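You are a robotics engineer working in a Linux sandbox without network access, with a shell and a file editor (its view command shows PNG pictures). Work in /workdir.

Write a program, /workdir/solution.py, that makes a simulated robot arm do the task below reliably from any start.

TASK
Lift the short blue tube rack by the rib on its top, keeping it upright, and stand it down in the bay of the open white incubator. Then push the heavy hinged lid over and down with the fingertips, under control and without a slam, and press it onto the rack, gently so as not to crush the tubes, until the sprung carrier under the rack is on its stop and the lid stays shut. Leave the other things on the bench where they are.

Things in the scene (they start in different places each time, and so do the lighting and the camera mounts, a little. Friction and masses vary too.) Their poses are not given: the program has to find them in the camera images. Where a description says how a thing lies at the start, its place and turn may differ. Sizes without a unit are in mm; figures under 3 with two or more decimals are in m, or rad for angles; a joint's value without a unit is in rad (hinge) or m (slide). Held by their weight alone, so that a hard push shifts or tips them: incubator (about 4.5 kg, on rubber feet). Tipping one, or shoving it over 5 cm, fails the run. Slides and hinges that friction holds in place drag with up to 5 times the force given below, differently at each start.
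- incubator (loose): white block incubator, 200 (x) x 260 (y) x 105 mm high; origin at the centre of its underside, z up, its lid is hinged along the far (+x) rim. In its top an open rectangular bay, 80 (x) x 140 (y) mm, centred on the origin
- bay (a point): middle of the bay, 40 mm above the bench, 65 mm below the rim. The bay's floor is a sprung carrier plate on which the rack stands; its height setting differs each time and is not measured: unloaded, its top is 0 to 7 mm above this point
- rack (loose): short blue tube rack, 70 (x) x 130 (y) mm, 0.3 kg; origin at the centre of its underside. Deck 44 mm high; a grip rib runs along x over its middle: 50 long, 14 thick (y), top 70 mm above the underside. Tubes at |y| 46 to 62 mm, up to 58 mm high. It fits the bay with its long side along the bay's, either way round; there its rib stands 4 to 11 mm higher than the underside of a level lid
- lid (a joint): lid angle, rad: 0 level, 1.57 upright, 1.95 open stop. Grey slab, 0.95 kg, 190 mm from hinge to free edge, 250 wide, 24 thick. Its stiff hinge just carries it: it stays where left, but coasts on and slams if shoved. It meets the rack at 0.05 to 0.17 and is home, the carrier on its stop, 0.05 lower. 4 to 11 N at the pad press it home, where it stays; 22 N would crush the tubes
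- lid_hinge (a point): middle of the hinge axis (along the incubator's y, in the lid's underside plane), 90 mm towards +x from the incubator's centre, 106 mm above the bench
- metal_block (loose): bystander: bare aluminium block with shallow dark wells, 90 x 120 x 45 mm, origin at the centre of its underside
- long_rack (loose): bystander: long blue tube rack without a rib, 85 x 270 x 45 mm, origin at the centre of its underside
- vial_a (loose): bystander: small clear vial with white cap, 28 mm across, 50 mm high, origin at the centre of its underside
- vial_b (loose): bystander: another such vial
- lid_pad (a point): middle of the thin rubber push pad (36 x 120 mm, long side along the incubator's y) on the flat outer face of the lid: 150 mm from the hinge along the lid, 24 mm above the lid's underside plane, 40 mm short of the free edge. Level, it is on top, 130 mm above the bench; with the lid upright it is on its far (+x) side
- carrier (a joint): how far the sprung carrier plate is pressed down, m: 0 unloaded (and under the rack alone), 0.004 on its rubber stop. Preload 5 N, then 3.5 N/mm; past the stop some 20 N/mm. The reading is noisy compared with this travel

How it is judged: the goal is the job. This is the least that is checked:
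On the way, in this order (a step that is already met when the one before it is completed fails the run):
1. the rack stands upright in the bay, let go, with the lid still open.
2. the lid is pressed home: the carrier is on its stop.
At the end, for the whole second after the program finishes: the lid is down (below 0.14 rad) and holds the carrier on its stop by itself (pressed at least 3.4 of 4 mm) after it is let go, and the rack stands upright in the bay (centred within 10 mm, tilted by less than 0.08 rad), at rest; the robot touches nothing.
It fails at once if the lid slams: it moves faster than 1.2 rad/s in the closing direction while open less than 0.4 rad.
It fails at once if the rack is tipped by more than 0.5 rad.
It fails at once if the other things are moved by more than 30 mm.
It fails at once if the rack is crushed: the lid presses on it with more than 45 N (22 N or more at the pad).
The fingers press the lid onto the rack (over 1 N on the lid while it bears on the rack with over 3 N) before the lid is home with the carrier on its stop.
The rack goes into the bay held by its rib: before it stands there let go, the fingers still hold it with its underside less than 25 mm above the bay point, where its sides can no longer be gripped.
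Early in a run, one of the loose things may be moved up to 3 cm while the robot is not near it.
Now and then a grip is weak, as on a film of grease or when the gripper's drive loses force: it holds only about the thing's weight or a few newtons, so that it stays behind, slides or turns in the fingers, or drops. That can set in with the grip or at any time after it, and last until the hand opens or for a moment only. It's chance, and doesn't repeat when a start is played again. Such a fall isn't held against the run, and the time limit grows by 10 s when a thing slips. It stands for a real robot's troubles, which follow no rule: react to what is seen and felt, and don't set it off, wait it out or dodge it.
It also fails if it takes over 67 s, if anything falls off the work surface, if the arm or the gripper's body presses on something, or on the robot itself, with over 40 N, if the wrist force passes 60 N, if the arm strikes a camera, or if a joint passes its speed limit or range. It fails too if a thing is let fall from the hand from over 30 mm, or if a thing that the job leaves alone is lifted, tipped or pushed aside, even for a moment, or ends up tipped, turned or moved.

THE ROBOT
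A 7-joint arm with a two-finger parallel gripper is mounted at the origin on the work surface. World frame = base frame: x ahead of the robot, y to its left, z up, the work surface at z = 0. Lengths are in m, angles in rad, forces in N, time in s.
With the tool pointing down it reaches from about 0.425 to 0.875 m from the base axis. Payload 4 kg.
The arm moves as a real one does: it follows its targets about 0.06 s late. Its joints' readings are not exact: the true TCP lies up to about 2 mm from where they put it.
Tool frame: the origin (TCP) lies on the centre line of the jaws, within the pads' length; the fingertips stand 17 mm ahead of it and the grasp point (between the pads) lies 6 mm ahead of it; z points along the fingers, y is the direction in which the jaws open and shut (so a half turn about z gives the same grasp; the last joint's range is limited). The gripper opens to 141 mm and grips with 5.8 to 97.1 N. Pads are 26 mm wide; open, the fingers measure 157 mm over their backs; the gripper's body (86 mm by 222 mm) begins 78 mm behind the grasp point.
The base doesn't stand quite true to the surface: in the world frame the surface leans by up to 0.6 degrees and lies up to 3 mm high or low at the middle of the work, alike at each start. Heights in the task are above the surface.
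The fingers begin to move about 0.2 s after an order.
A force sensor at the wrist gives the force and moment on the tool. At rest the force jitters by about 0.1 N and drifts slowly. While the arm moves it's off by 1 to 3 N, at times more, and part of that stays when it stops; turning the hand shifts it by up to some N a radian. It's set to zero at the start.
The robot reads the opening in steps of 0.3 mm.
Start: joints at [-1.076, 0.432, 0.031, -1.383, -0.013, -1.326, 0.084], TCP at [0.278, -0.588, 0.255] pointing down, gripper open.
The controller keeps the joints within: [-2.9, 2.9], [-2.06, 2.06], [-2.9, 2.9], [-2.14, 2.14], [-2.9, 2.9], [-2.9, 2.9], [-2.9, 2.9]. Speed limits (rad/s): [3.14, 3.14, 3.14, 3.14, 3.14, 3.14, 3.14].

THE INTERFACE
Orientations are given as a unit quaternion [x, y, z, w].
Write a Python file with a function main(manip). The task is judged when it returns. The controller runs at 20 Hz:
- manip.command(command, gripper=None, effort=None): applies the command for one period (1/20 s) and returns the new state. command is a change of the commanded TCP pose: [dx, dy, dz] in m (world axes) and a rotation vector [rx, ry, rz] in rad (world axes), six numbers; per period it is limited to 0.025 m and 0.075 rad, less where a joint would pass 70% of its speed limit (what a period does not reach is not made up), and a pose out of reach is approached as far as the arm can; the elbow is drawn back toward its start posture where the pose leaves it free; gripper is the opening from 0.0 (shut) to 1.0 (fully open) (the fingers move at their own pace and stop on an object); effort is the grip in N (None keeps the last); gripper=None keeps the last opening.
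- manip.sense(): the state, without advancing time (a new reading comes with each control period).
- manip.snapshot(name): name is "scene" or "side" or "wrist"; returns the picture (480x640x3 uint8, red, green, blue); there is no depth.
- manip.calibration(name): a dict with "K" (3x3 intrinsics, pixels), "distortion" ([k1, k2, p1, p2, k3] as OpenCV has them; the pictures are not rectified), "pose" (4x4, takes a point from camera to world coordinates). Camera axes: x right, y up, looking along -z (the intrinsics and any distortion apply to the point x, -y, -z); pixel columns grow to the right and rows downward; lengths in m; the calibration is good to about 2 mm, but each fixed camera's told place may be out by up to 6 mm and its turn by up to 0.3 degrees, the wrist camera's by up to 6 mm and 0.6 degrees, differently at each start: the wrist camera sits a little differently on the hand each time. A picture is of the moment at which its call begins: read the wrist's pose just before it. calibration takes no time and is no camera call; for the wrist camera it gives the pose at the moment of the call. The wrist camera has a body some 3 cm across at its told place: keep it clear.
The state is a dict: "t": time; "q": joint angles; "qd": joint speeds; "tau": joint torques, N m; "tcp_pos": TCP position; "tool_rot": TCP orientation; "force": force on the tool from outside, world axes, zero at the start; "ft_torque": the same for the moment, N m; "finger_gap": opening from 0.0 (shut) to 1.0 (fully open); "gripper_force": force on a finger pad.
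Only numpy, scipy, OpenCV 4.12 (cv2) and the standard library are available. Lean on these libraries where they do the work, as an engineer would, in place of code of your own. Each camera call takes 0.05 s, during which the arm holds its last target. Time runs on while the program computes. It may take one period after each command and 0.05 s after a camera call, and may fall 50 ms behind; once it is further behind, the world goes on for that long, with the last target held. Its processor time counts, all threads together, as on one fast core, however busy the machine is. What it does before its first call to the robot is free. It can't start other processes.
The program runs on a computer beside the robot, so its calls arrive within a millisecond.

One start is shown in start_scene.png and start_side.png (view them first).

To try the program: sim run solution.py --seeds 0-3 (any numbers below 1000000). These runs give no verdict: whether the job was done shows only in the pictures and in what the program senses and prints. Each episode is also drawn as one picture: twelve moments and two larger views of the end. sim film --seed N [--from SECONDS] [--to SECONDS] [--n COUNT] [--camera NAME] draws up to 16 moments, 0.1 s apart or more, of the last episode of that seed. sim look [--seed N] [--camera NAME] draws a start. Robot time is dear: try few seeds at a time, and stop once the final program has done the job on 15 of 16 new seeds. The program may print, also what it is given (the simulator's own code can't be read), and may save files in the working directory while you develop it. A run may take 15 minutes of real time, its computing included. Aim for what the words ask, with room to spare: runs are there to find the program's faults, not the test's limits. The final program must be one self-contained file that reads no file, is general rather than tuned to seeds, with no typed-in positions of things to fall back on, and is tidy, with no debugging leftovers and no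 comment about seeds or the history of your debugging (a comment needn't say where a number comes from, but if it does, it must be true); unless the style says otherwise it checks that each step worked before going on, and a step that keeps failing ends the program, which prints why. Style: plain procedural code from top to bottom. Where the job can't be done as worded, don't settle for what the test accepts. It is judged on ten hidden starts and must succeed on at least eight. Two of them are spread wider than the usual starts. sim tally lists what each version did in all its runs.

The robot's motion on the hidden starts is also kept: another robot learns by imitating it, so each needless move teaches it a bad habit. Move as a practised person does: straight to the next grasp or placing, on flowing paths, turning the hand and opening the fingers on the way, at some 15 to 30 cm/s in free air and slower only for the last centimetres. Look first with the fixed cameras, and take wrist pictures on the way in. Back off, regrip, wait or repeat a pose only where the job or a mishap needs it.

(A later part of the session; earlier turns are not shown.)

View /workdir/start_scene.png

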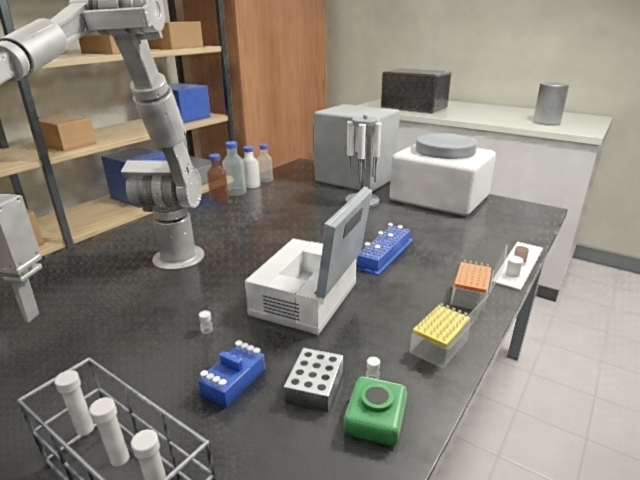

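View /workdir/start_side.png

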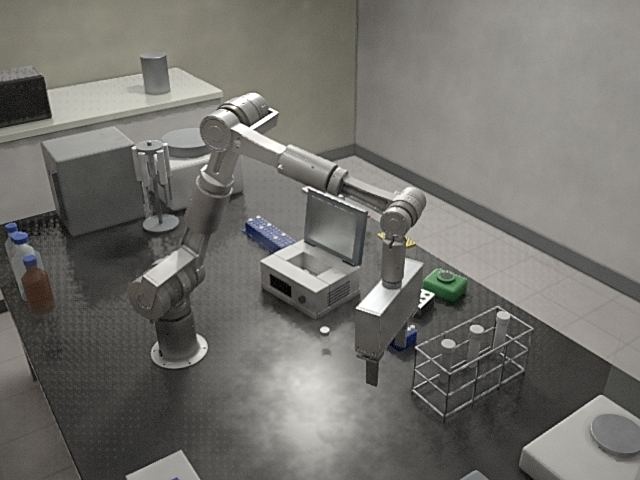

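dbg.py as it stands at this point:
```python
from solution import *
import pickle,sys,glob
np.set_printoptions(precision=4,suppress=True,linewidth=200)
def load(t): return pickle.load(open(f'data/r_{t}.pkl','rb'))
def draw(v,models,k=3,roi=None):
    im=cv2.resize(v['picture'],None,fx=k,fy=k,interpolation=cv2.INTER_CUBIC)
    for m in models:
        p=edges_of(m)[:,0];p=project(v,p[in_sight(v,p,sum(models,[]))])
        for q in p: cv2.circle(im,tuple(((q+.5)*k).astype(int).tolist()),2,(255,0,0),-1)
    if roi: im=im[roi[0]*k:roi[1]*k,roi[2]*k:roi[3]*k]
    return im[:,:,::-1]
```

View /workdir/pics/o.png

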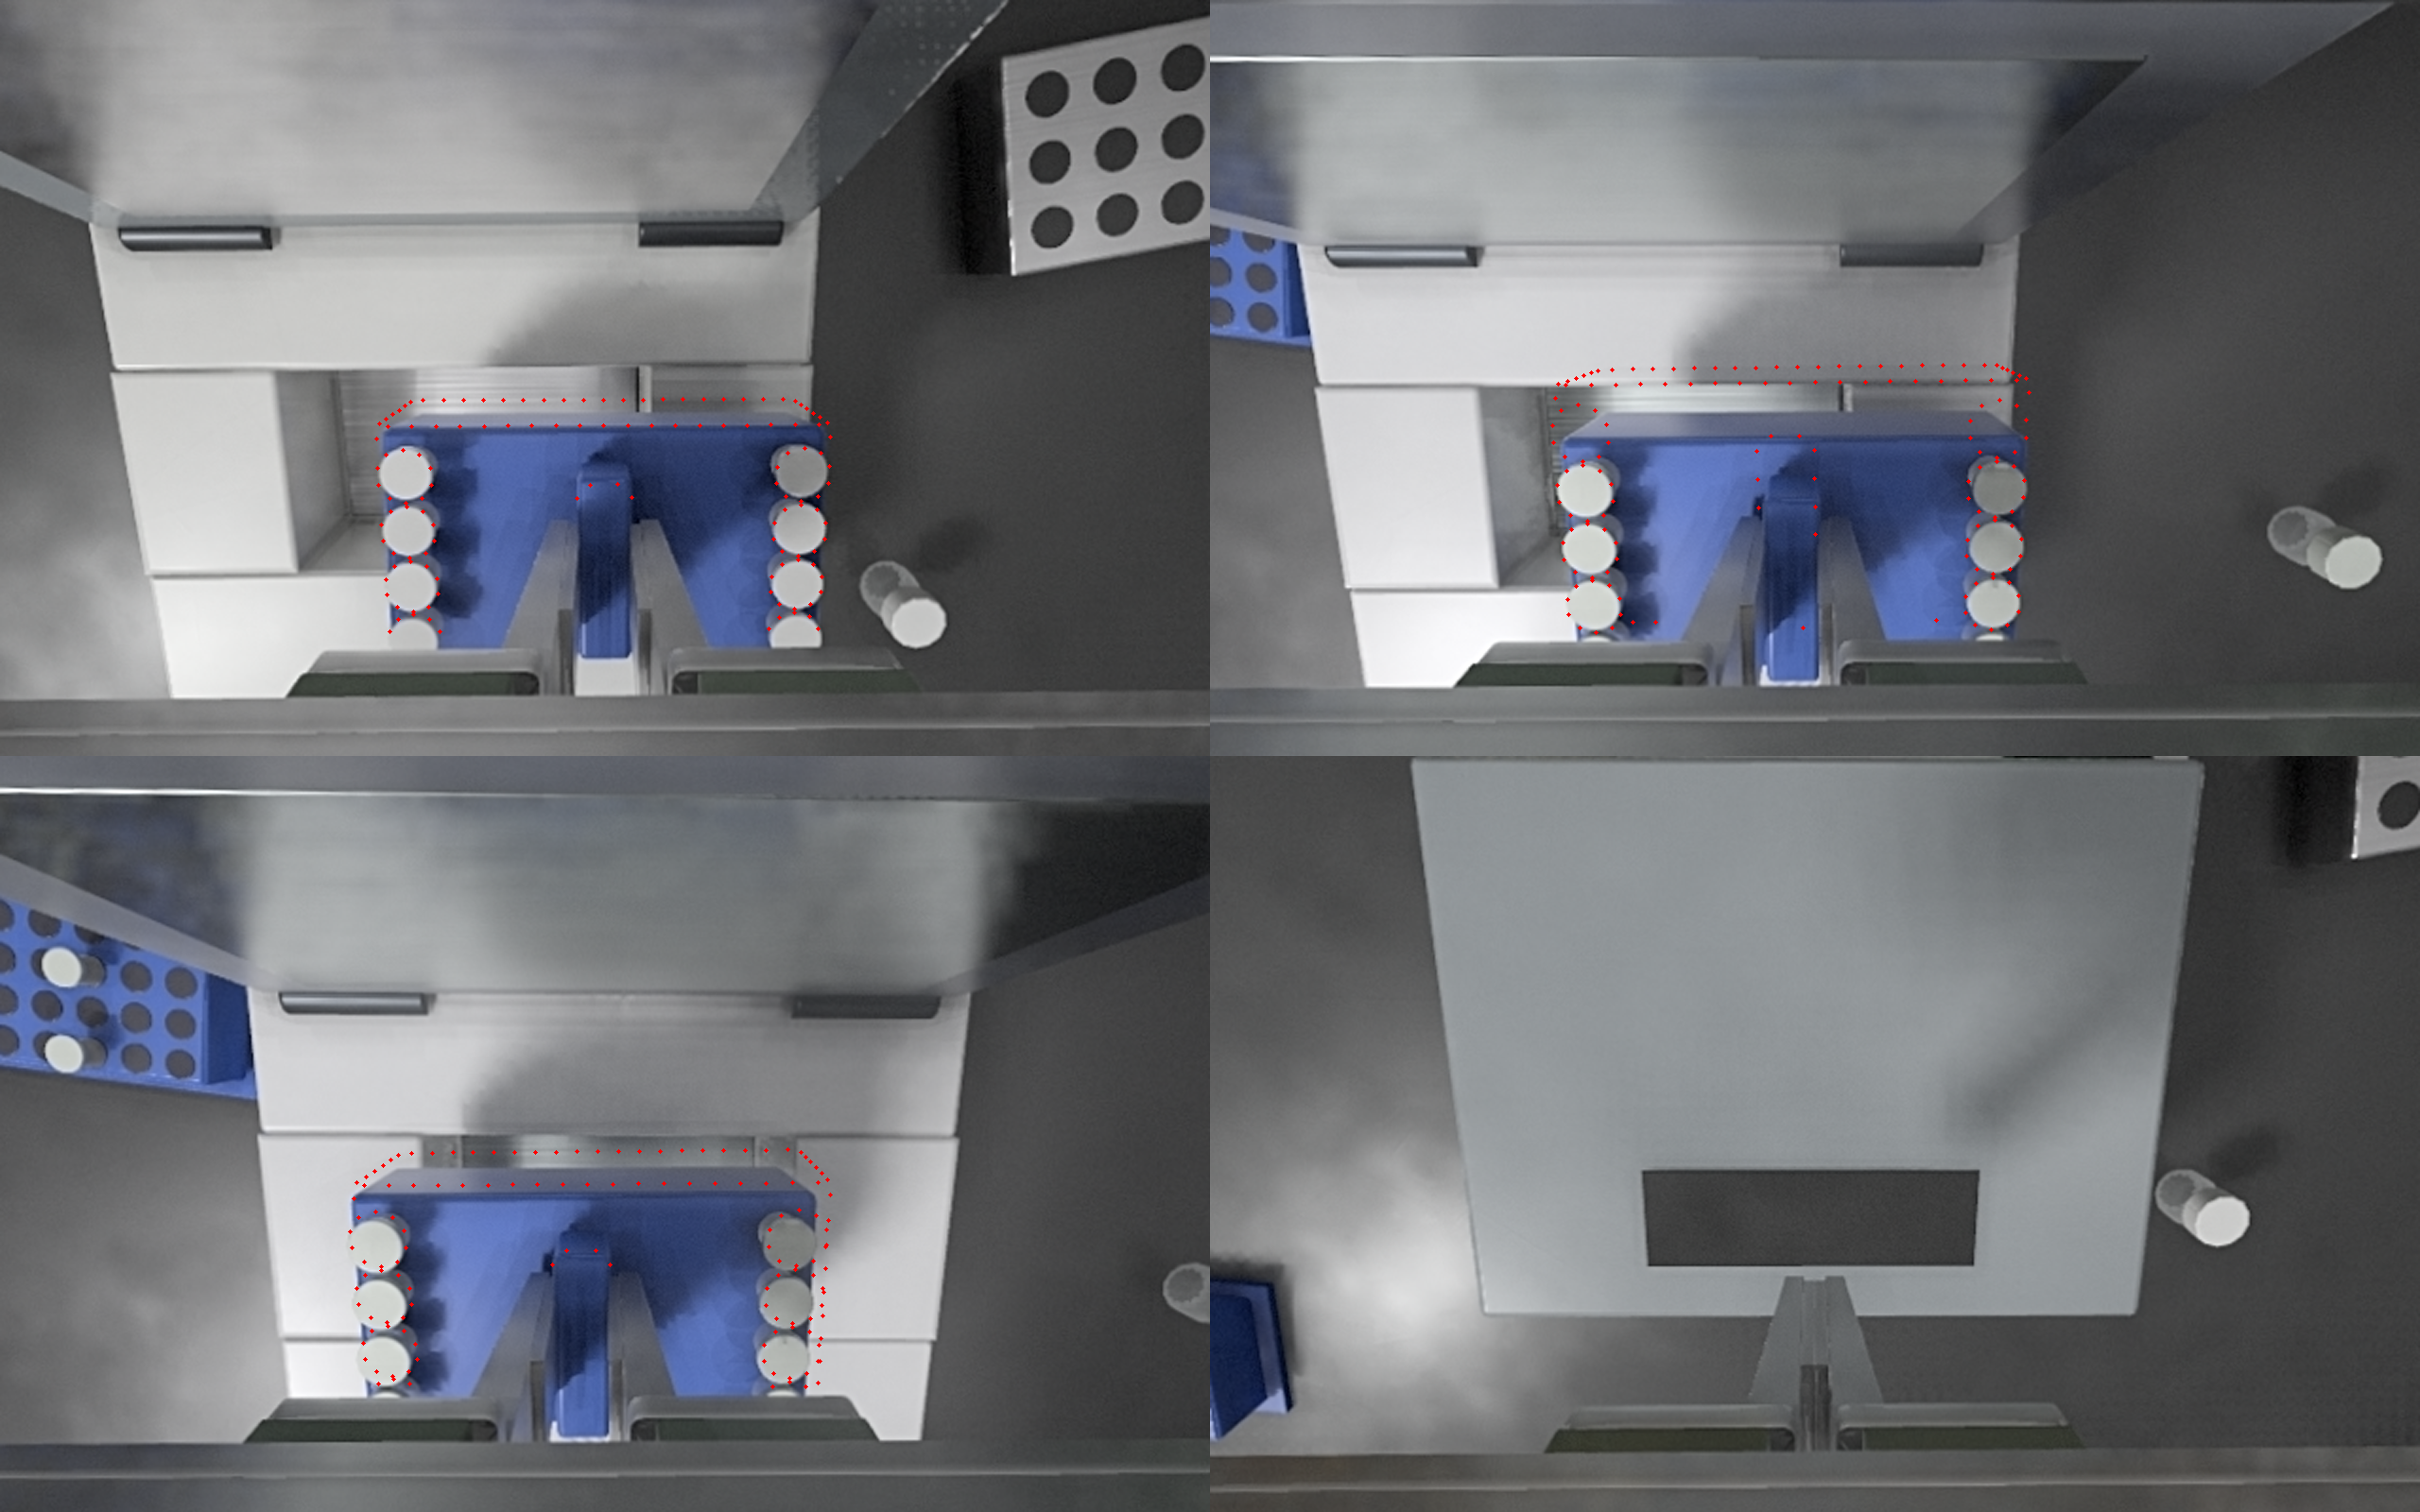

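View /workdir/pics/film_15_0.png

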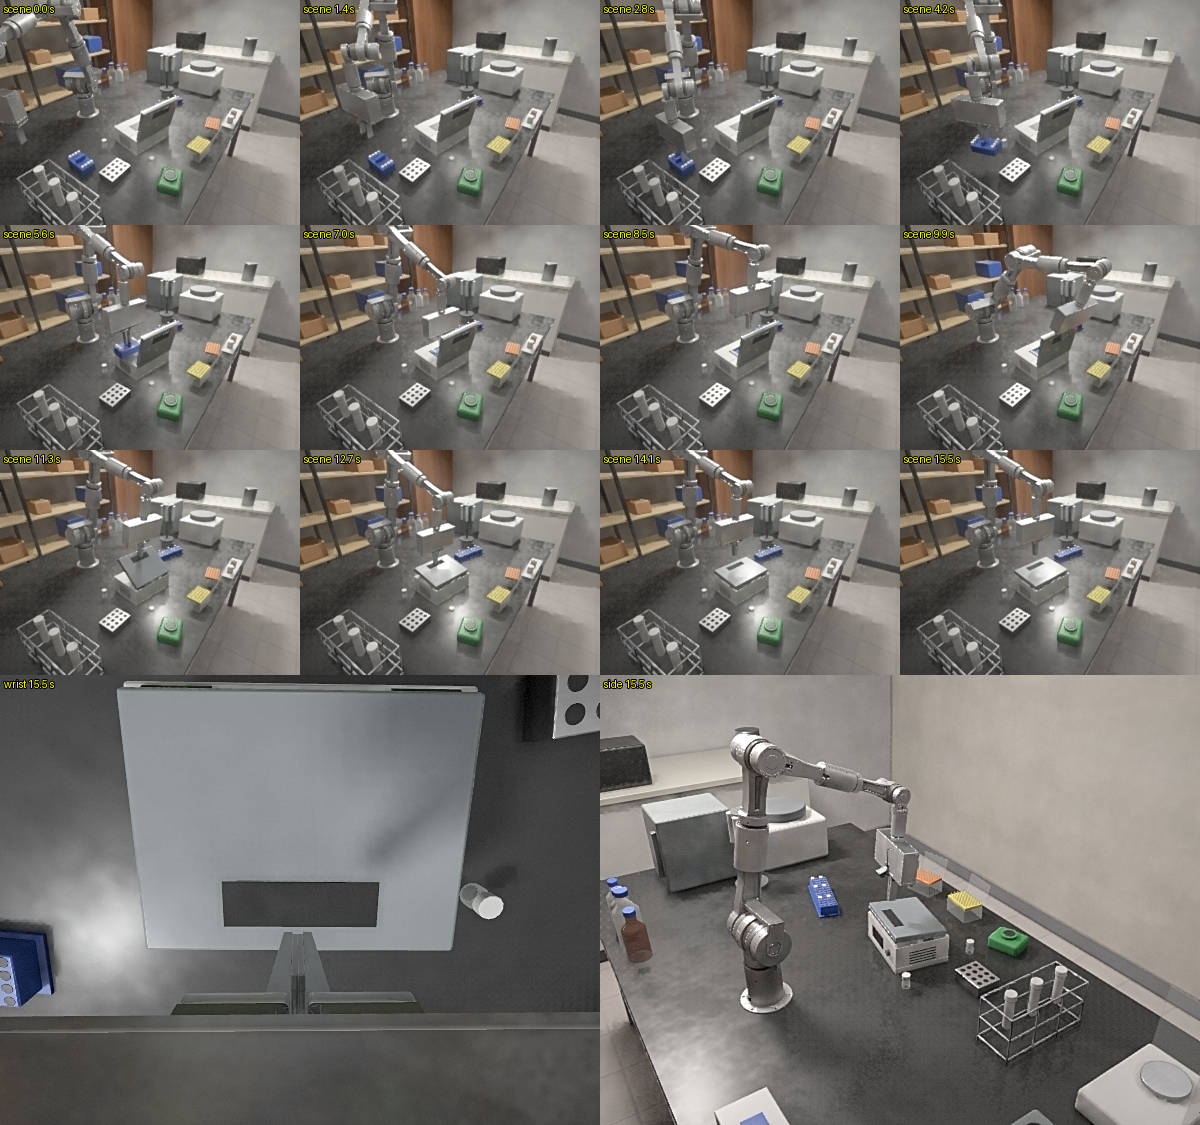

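```bash
cd /workdir; cat >> dbg.py <<'E'
def hv(s):
    T=frame(s['tcp_pos']);T[:3,:3]=Rotation.from_quat(s['tool_rot']).as_matrix();return values_of(T@np.linalg.inv(TOOL_IN_HAND))
def trace(t,a,b,k=1):
    for s,p in load(t)[0][::k]:
        if a<s['t']<b:
            h=hv(s);e=h-p;e[3]=(e[3]+np.pi)%(2*np.pi)-np.pi
            print(round(s['t'],2),h[:3],(1000*e).round(1),s['force'].round(1),round(s['finger_gap']*141,1),round(s['gripper_force']))
E
cat > t5.py <<'E'
from dbg import *
trace('83c83',1.6,4.4)
def m(v):
    a,b,sp,cy,cz,r,rx,ry=v[6:]
    E=np.vstack([block((a,b),DECK,.007),rectangle((rx,ry),RIB_TOP,.007),*[circle(x*sp,y,cz,r) for x in(-1.5,-.5,.5,1.5) for y in(-cy,cy)]])
    return E
base=np.array([.035,.065,.016,.054,.058,.0075,.025,.007])
E0=m(np.r_[np.zeros(6),base]);J=[(m(np.r_[np.zeros(6),base+1e-6*e])-E0)/1e-6 for e in np.eye(8)]
mod=lambda v:[(frame(v[:6]),E0+np.tensordot(v[6:],J,1),RACK_SOLIDS)]
o=[]
for t in('83c83','144fa'):
    L,S,E=load(t)
    for n,t0,t1,i,r in E:
        if n=='best_fit' and len(r[0])==6:
            v=S[i-1][2];best=(0,0)
            for dx in(-.016,0,.016):
              for p in(-.1,0,.1):
                g=values_of(frame(r[0])@frame([dx,0,.058,0,p])@frame([0,0,-.058]))
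                f=fit_edges([v],rack_model,g,[.01,.01,.01,.1,.1,.05]);best=max(best,f,key=lambda f:f[1])
            f=fit_edges([v],mod,np.r_[best[0],np.zeros(8)],[.01]*3+[.05]*3+[.002,1e-5,.001,.001,1e-5,.001,.002,.001],(3,3,3))
            print(t,round(t0,1),best[0],round(best[1],2),values_of(np.linalg.inv(frame(best[0]))@v['hand']),(f[0][6:]*1e3).round(1),round(f[1],2))
            o.append(draw(v,[rack_model(best[0])],2,(160,360,170,470)))
cv2.imwrite('pics/o.png',np.vstack([np.hstack(o[:4]),np.hstack(o[4:8])]))
E
python3 t5.py
```

View /workdir/pics/o.png

```text
1.62 [ 0.4113 -0.3737  0.1834] [ 0.1  0.9 12.4  8.  -0.3  2.7] [1.3 1.5 1.6] 46.0 0
1.73 [ 0.4098 -0.3737  0.1723] [-1.4  0.9  9.8  3.6  0.6 -0.8] [-1.2  1.9  2.6] 46.0 0
1.77 [ 0.4111 -0.376   0.1662] [-0.4 -1.4 12.2  1.4 -3.1  3.6] [0.1 0.5 2. ] 46.0 0
1.82 [ 0.4117 -0.3773  0.1571] [-0.4 -2.8 11.4 -1.3 -4.   5.3] [ 1.1 -0.3  0.2] 46.0 0
1.88 [ 0.4109 -0.3776  0.1484] [-2.  -3.2 10.8 -4.2 -2.7  3.3] [ 0.5 -0.3  0.2] 46.0 0
1.93 [ 0.4104 -0.3779  0.1398] [-4.  -3.7 10.1 -7.4 -1.2  1.2] [ 1.5  0.2 -0.3] 46.0 0
1.98 [ 0.4101 -0.3784  0.1316] [ -6.   -4.3   9.6 -10.5  -0.4  -1. ] [-1.  -2.5 -0. ] 46.0 0
2.02 [ 0.4112 -0.3777  0.1238] [ -6.8  -3.8   9.4 -11.    0.7  -2.8] [-1.1 -0.1  0.4] 46.0 0
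2.08 [ 0.4139 -0.3768  0.1161] [-6.  -3.1  9.1 -9.7  0.6 -2.5] [ 0.6 -0.3 -0.5] 46.0 0
2.17 [ 0.4184 -0.3755  0.1065] [-3.2 -2.   6.3 -5.6 -0.2 -0.3] [-0.3 -0.4  1.7] 46.0 0
2.23 [ 0.4202 -0.3749  0.1019] [-2.8 -1.5  7.7 -4.5  0.1 -0.6] [-0.  -0.4  1.6] 46.0 0
2.27 [ 0.4227 -0.3746  0.0952] [-1.2 -1.2  5.9 -2.7 -0.5  1. ] [ 1.3  0.5 -0.6] 46.0 0
2.33 [ 0.4246 -0.3742  0.0897] [ 0.2 -0.8  4.5 -1.  -0.7  1.8] [ 1.4 -0.1 -0.1] 46.0 0
2.38 [ 0.4252 -0.3732  0.085 ] [0.7 0.3 3.5 0.3 0.5 0.5] [ 0.1 -0.4 -0.4] 46.0 0
2.42 [ 0.4257 -0.3724  0.0811] [ 1.2  1.2  3.1  2.1  1.2 -0.3] [ 0.5  0.  -0.5] 46.0 0
2.48 [ 0.4261 -0.3719  0.0774] [ 1.7  1.9  3.2  3.8  1.7 -0.5] [ 0.2 -0.  -0.2] 46.0 0
2.52 [ 0.4264 -0.3715  0.0737] [ 2.1  2.4  3.4  4.8  2.1 -0.4] [0.5 0.2 0.1] 46.0 0
2.58 [ 0.4262 -0.3717  0.07  ] [ 2.   2.4  3.4  4.9  2.2 -0.5] [ 0.4 -0.2  0.3] 46.0 0
2.62 [ 0.4259 -0.372   0.0662] [ 1.8  2.3  3.4  4.6  2.3 -0.6] [ 0.9 -0.5 -0.1] 46.0 0
2.67 [ 0.4253 -0.3724  0.0626] [ 1.4  2.   3.2  3.8  2.1 -0.9] [ 0.8  0.1 -0.4] 46.0 0
2.73 [ 0.4246 -0.3731  0.0593] [ 0.7  1.4  2.6  2.6  2.  -1.1] [ 0.8  0.3 -1.3] 46.0 0
2.77 [ 0.4238 -0.3738  0.0565] [ 0.   0.8  1.8  1.   1.7 -1.4] [ 0.9 -0.1 -1.3] 46.0 0
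2.83 [ 0.4231 -0.3746  0.0547] [-0.7  0.   1.  -0.7  1.4 -1.5] [ 0.5  0.1 -0.5] 46.0 0
2.88 [ 0.4224 -0.3755  0.0536] [-1.4 -0.8  0.4 -2.5  1.1 -1.3] [ 0.7 -0.4 -0.6] 46.0 0
2.92 [ 0.4217 -0.3764  0.0532] [-2.  -1.8  0.1 -4.4  0.7 -1. ] [ 1.2 -0.3 -0.4] 46.0 0
2.98 [ 0.4211 -0.3774  0.0532] [-2.7 -2.7  0.1 -6.4  0.3 -0.6] [ 0.6 -0.4  0. ] 46.0 0
3.12 [ 0.4206 -0.3778  0.0533] [-3.2 -3.1  0.2 -7.3  0.  -1. ] [ 0.7 -0.1 -0.4] 30.5 0
3.17 [ 0.4212 -0.3771  0.0533] [-2.5 -2.4  0.2 -5.6 -0.  -1. ] [ 0.2 -0.5 -0.3] 23.5 0
3.23 [ 0.4232 -0.3766  0.0534] [-0.6 -1.9  0.3 -3.  -1.2  1.7] [ 4.3 -2.8 -1.4] 16.6 1
3.27 [ 0.4238 -0.3756  0.0534] [ 0.1 -0.9  0.3  0.1 -1.5  1.4] [-0.6 -3.  -1.2] 13.8 50
3.33 [ 0.424  -0.3754  0.0534] [ 0.2 -0.7  0.2 -0.5 -1.3  1.5] [ 0.5 -0.8 -0. ] 13.8 50
3.38 [ 0.424  -0.3753  0.0534] [ 0.2 -0.7 -0.4 -0.2 -1.5  1.2] [-0.4 -2.6 -0.1] 13.8 50
3.42 [ 0.424  -0.375   0.0534] [ 0.2 -0.4 -2.   0.3 -1.3  0.7] [ 1.6 -3.2 -1.2] 13.8 50
3.48 [ 0.4233 -0.3736  0.0534] [-0.4  1.1 -5.5  0.7  1.4 -2.2] [ 2.3 -2.8 -3.1] 13.8 50
3.52 [ 0.4216 -0.3711  0.0545] [ -2.2   3.6 -10.2   1.5   6.4  -7.9] [ 1.2 -0.1 -7.1] 13.8 50
3.58 [ 0.4193 -0.3687  0.0592] [ -4.5   5.9 -13.9   1.9  11.5 -14.8] [ 0.5 -0.1 -7.2] 13.8 50
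3.62 [ 0.4191 -0.3688  0.0678] [ -4.6   5.9 -15.9   1.7  11.5 -14.9] [-0.9  0.1 -7.3] 13.8 50
3.67 [ 0.4207 -0.3701  0.079 ] [ -3.    4.6 -16.7   1.5   9.  -10.8] [-0.4 -0.5 -5.5] 13.8 50
3.73 [ 0.4225 -0.3714  0.0917] [ -1.3   3.1 -16.5  -0.1   6.3  -6. ] [-0.7 -0.2 -4.2] 13.8 50
3.77 [ 0.4244 -0.3728  0.1049] [  0.2   1.1 -15.1  -6.6   3.1  -0.6] [ 0.7 -0.7 -2.8] 13.8 50
3.83 [ 0.4255 -0.3737  0.1175] [  0.6  -1.3 -12.5 -17.9   0.3   2.6] [ 2.3 -1.  -2.3] 13.8 50
3.88 [ 0.4255 -0.3737  0.1282] [ -0.8  -3.9  -9.4 -33.7  -1.6   3. ] [ 0.7 -1.1 -1.6] 13.8 50
3.92 [ 0.426  -0.3719  0.1364] [ -2.2  -5.8  -6.5 -49.6  -2.6   2.4] [-0.8 -1.3 -2.5] 13.8 50
3.98 [ 0.4279 -0.368   0.142 ] [ -2.7  -6.5  -4.5 -62.5  -2.    2.2] [-0.6 -1.6 -2.3] 13.8 50
4.03 [ 0.4305 -0.3627  0.1456] [ -2.7  -6.3  -3.4 -70.9  -0.2   2.3] [-0.2  0.8 -3.8] 13.8 50
4.08 [ 0.4332 -0.3574  0.1489] [ -2.7  -6.2  -2.4 -75.1   1.6   1.7] [ 0.8 -0.6 -3.1] 13.8 50
4.12 [ 0.4361 -0.3526  0.1518] [ -2.5  -6.5  -1.7 -76.7   1.8   1.8] [ 0.  -1.4 -3.8] 13.8 50
4.17 [ 0.4392 -0.3478  0.1542] [ -2.1  -6.9  -1.6 -77.2   1.    2.8] [ 0.1 -1.2 -3.4] 13.8 50
4.22 [ 0.4423 -0.3428  0.1564] [ -1.7  -7.2  -1.7 -77.   -0.2   3.8] [ 0.3 -1.2 -3.4] 13.8 50
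4.28 [ 0.4453 -0.3378  0.1585] [ -1.4  -7.4  -1.9 -76.5  -1.4   4.6] [ 0.5 -0.4 -3. ] 13.8 50
4.33 [ 0.4481 -0.3327  0.1607] [ -1.3  -7.5  -2.  -75.8  -2.2   4.9] [-0.4 -0.2 -3.8] 13.8 50
4.38 [ 0.4505 -0.3273  0.1628] [ -1.6  -7.3  -2.2 -75.1  -1.9   4.4] [-1.   1.  -3.8] 13.8 50
83c83 1.7 [ 0.4254 -0.3729  0.0021 -1.6438  0.0325  0.0206] 0.81 [-0.0041 -0.0103  0.1815 -0.0047 -0.0329 -0.0182] [-1.  -0.   0.1  0.5 -0.  -0.2 -0.1 -0.9] 0.92
83c83 2.1 [ 0.4251 -0.3679  0.0043 -1.6447  0.132   0.0241] 0.81 [-0.0051 -0.0079  0.1123 -0.0092 -0.1316 -0.0254] [-1.   0.  -0.2  0.3  0.  -0.4 -0.3  0.2] 0.9
83c83 5.9 [ 0.5109 -0.0701  0.1334 -0.1949  0.1095  0.003 ] 0.83 [ 0.0026  0.0028  0.0585 -0.0048 -0.1091 -0.0014] [ 0.8 -0.   0.3  0.9  0.  -0.3 -0.6  0.2] 0.94
83c83 8.0 [ 0.5247 -0.018   0.0478 -0.1896 -0.0096  0.0082] 0.88 [ 0.0087  0.0019  0.0997 -0.0021 -0.0042 -0.0181] [ 0.8 -0.   0.3  0.8  0.  -0.3  0.2  0.2] 0.89
144fa 1.9 [ 0.4543 -0.3936 -0.0001  0.3744  0.0352 -0.0003] 0.89 [ 0.0054 -0.004   0.1836  0.0017 -0.0613 -0.0059] [-0.5 -0.   0.2  1.   0.  -0.2 -0.4 -0.5] 0.9
144fa 2.4 [ 0.4551 -0.3931  0.0012  0.3732  0.0261  0.0092] 0.89 [-0.0044 -0.0022  0.1094 -0.0026 -0.0429 -0.0077] [-0.4 -0.   0.1  0.5  0.  -0.3 -0.3  0. ] 0.93
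144fa 6.2 [0.417  0.0748 0.14   0.1855 0.0204 0.0023] 0.76 [ 0.0044 -0.0027  0.0496 -0.0058 -0.0402 -0.0014] [ 1.5 -0.   0.3  1.2  0.  -0.3  0.7  0.2] 0.94
144fa 6.7 [ 0.4044  0.1306  0.1392  0.1955  0.0249 -0.0021] 0.73 [ 0.0043 -0.0028  0.0495 -0.007  -0.0426  0.0026] [ 1.8 -0.   0.4  1.7  0.  -0.2  0.8  0.2] 0.98
```

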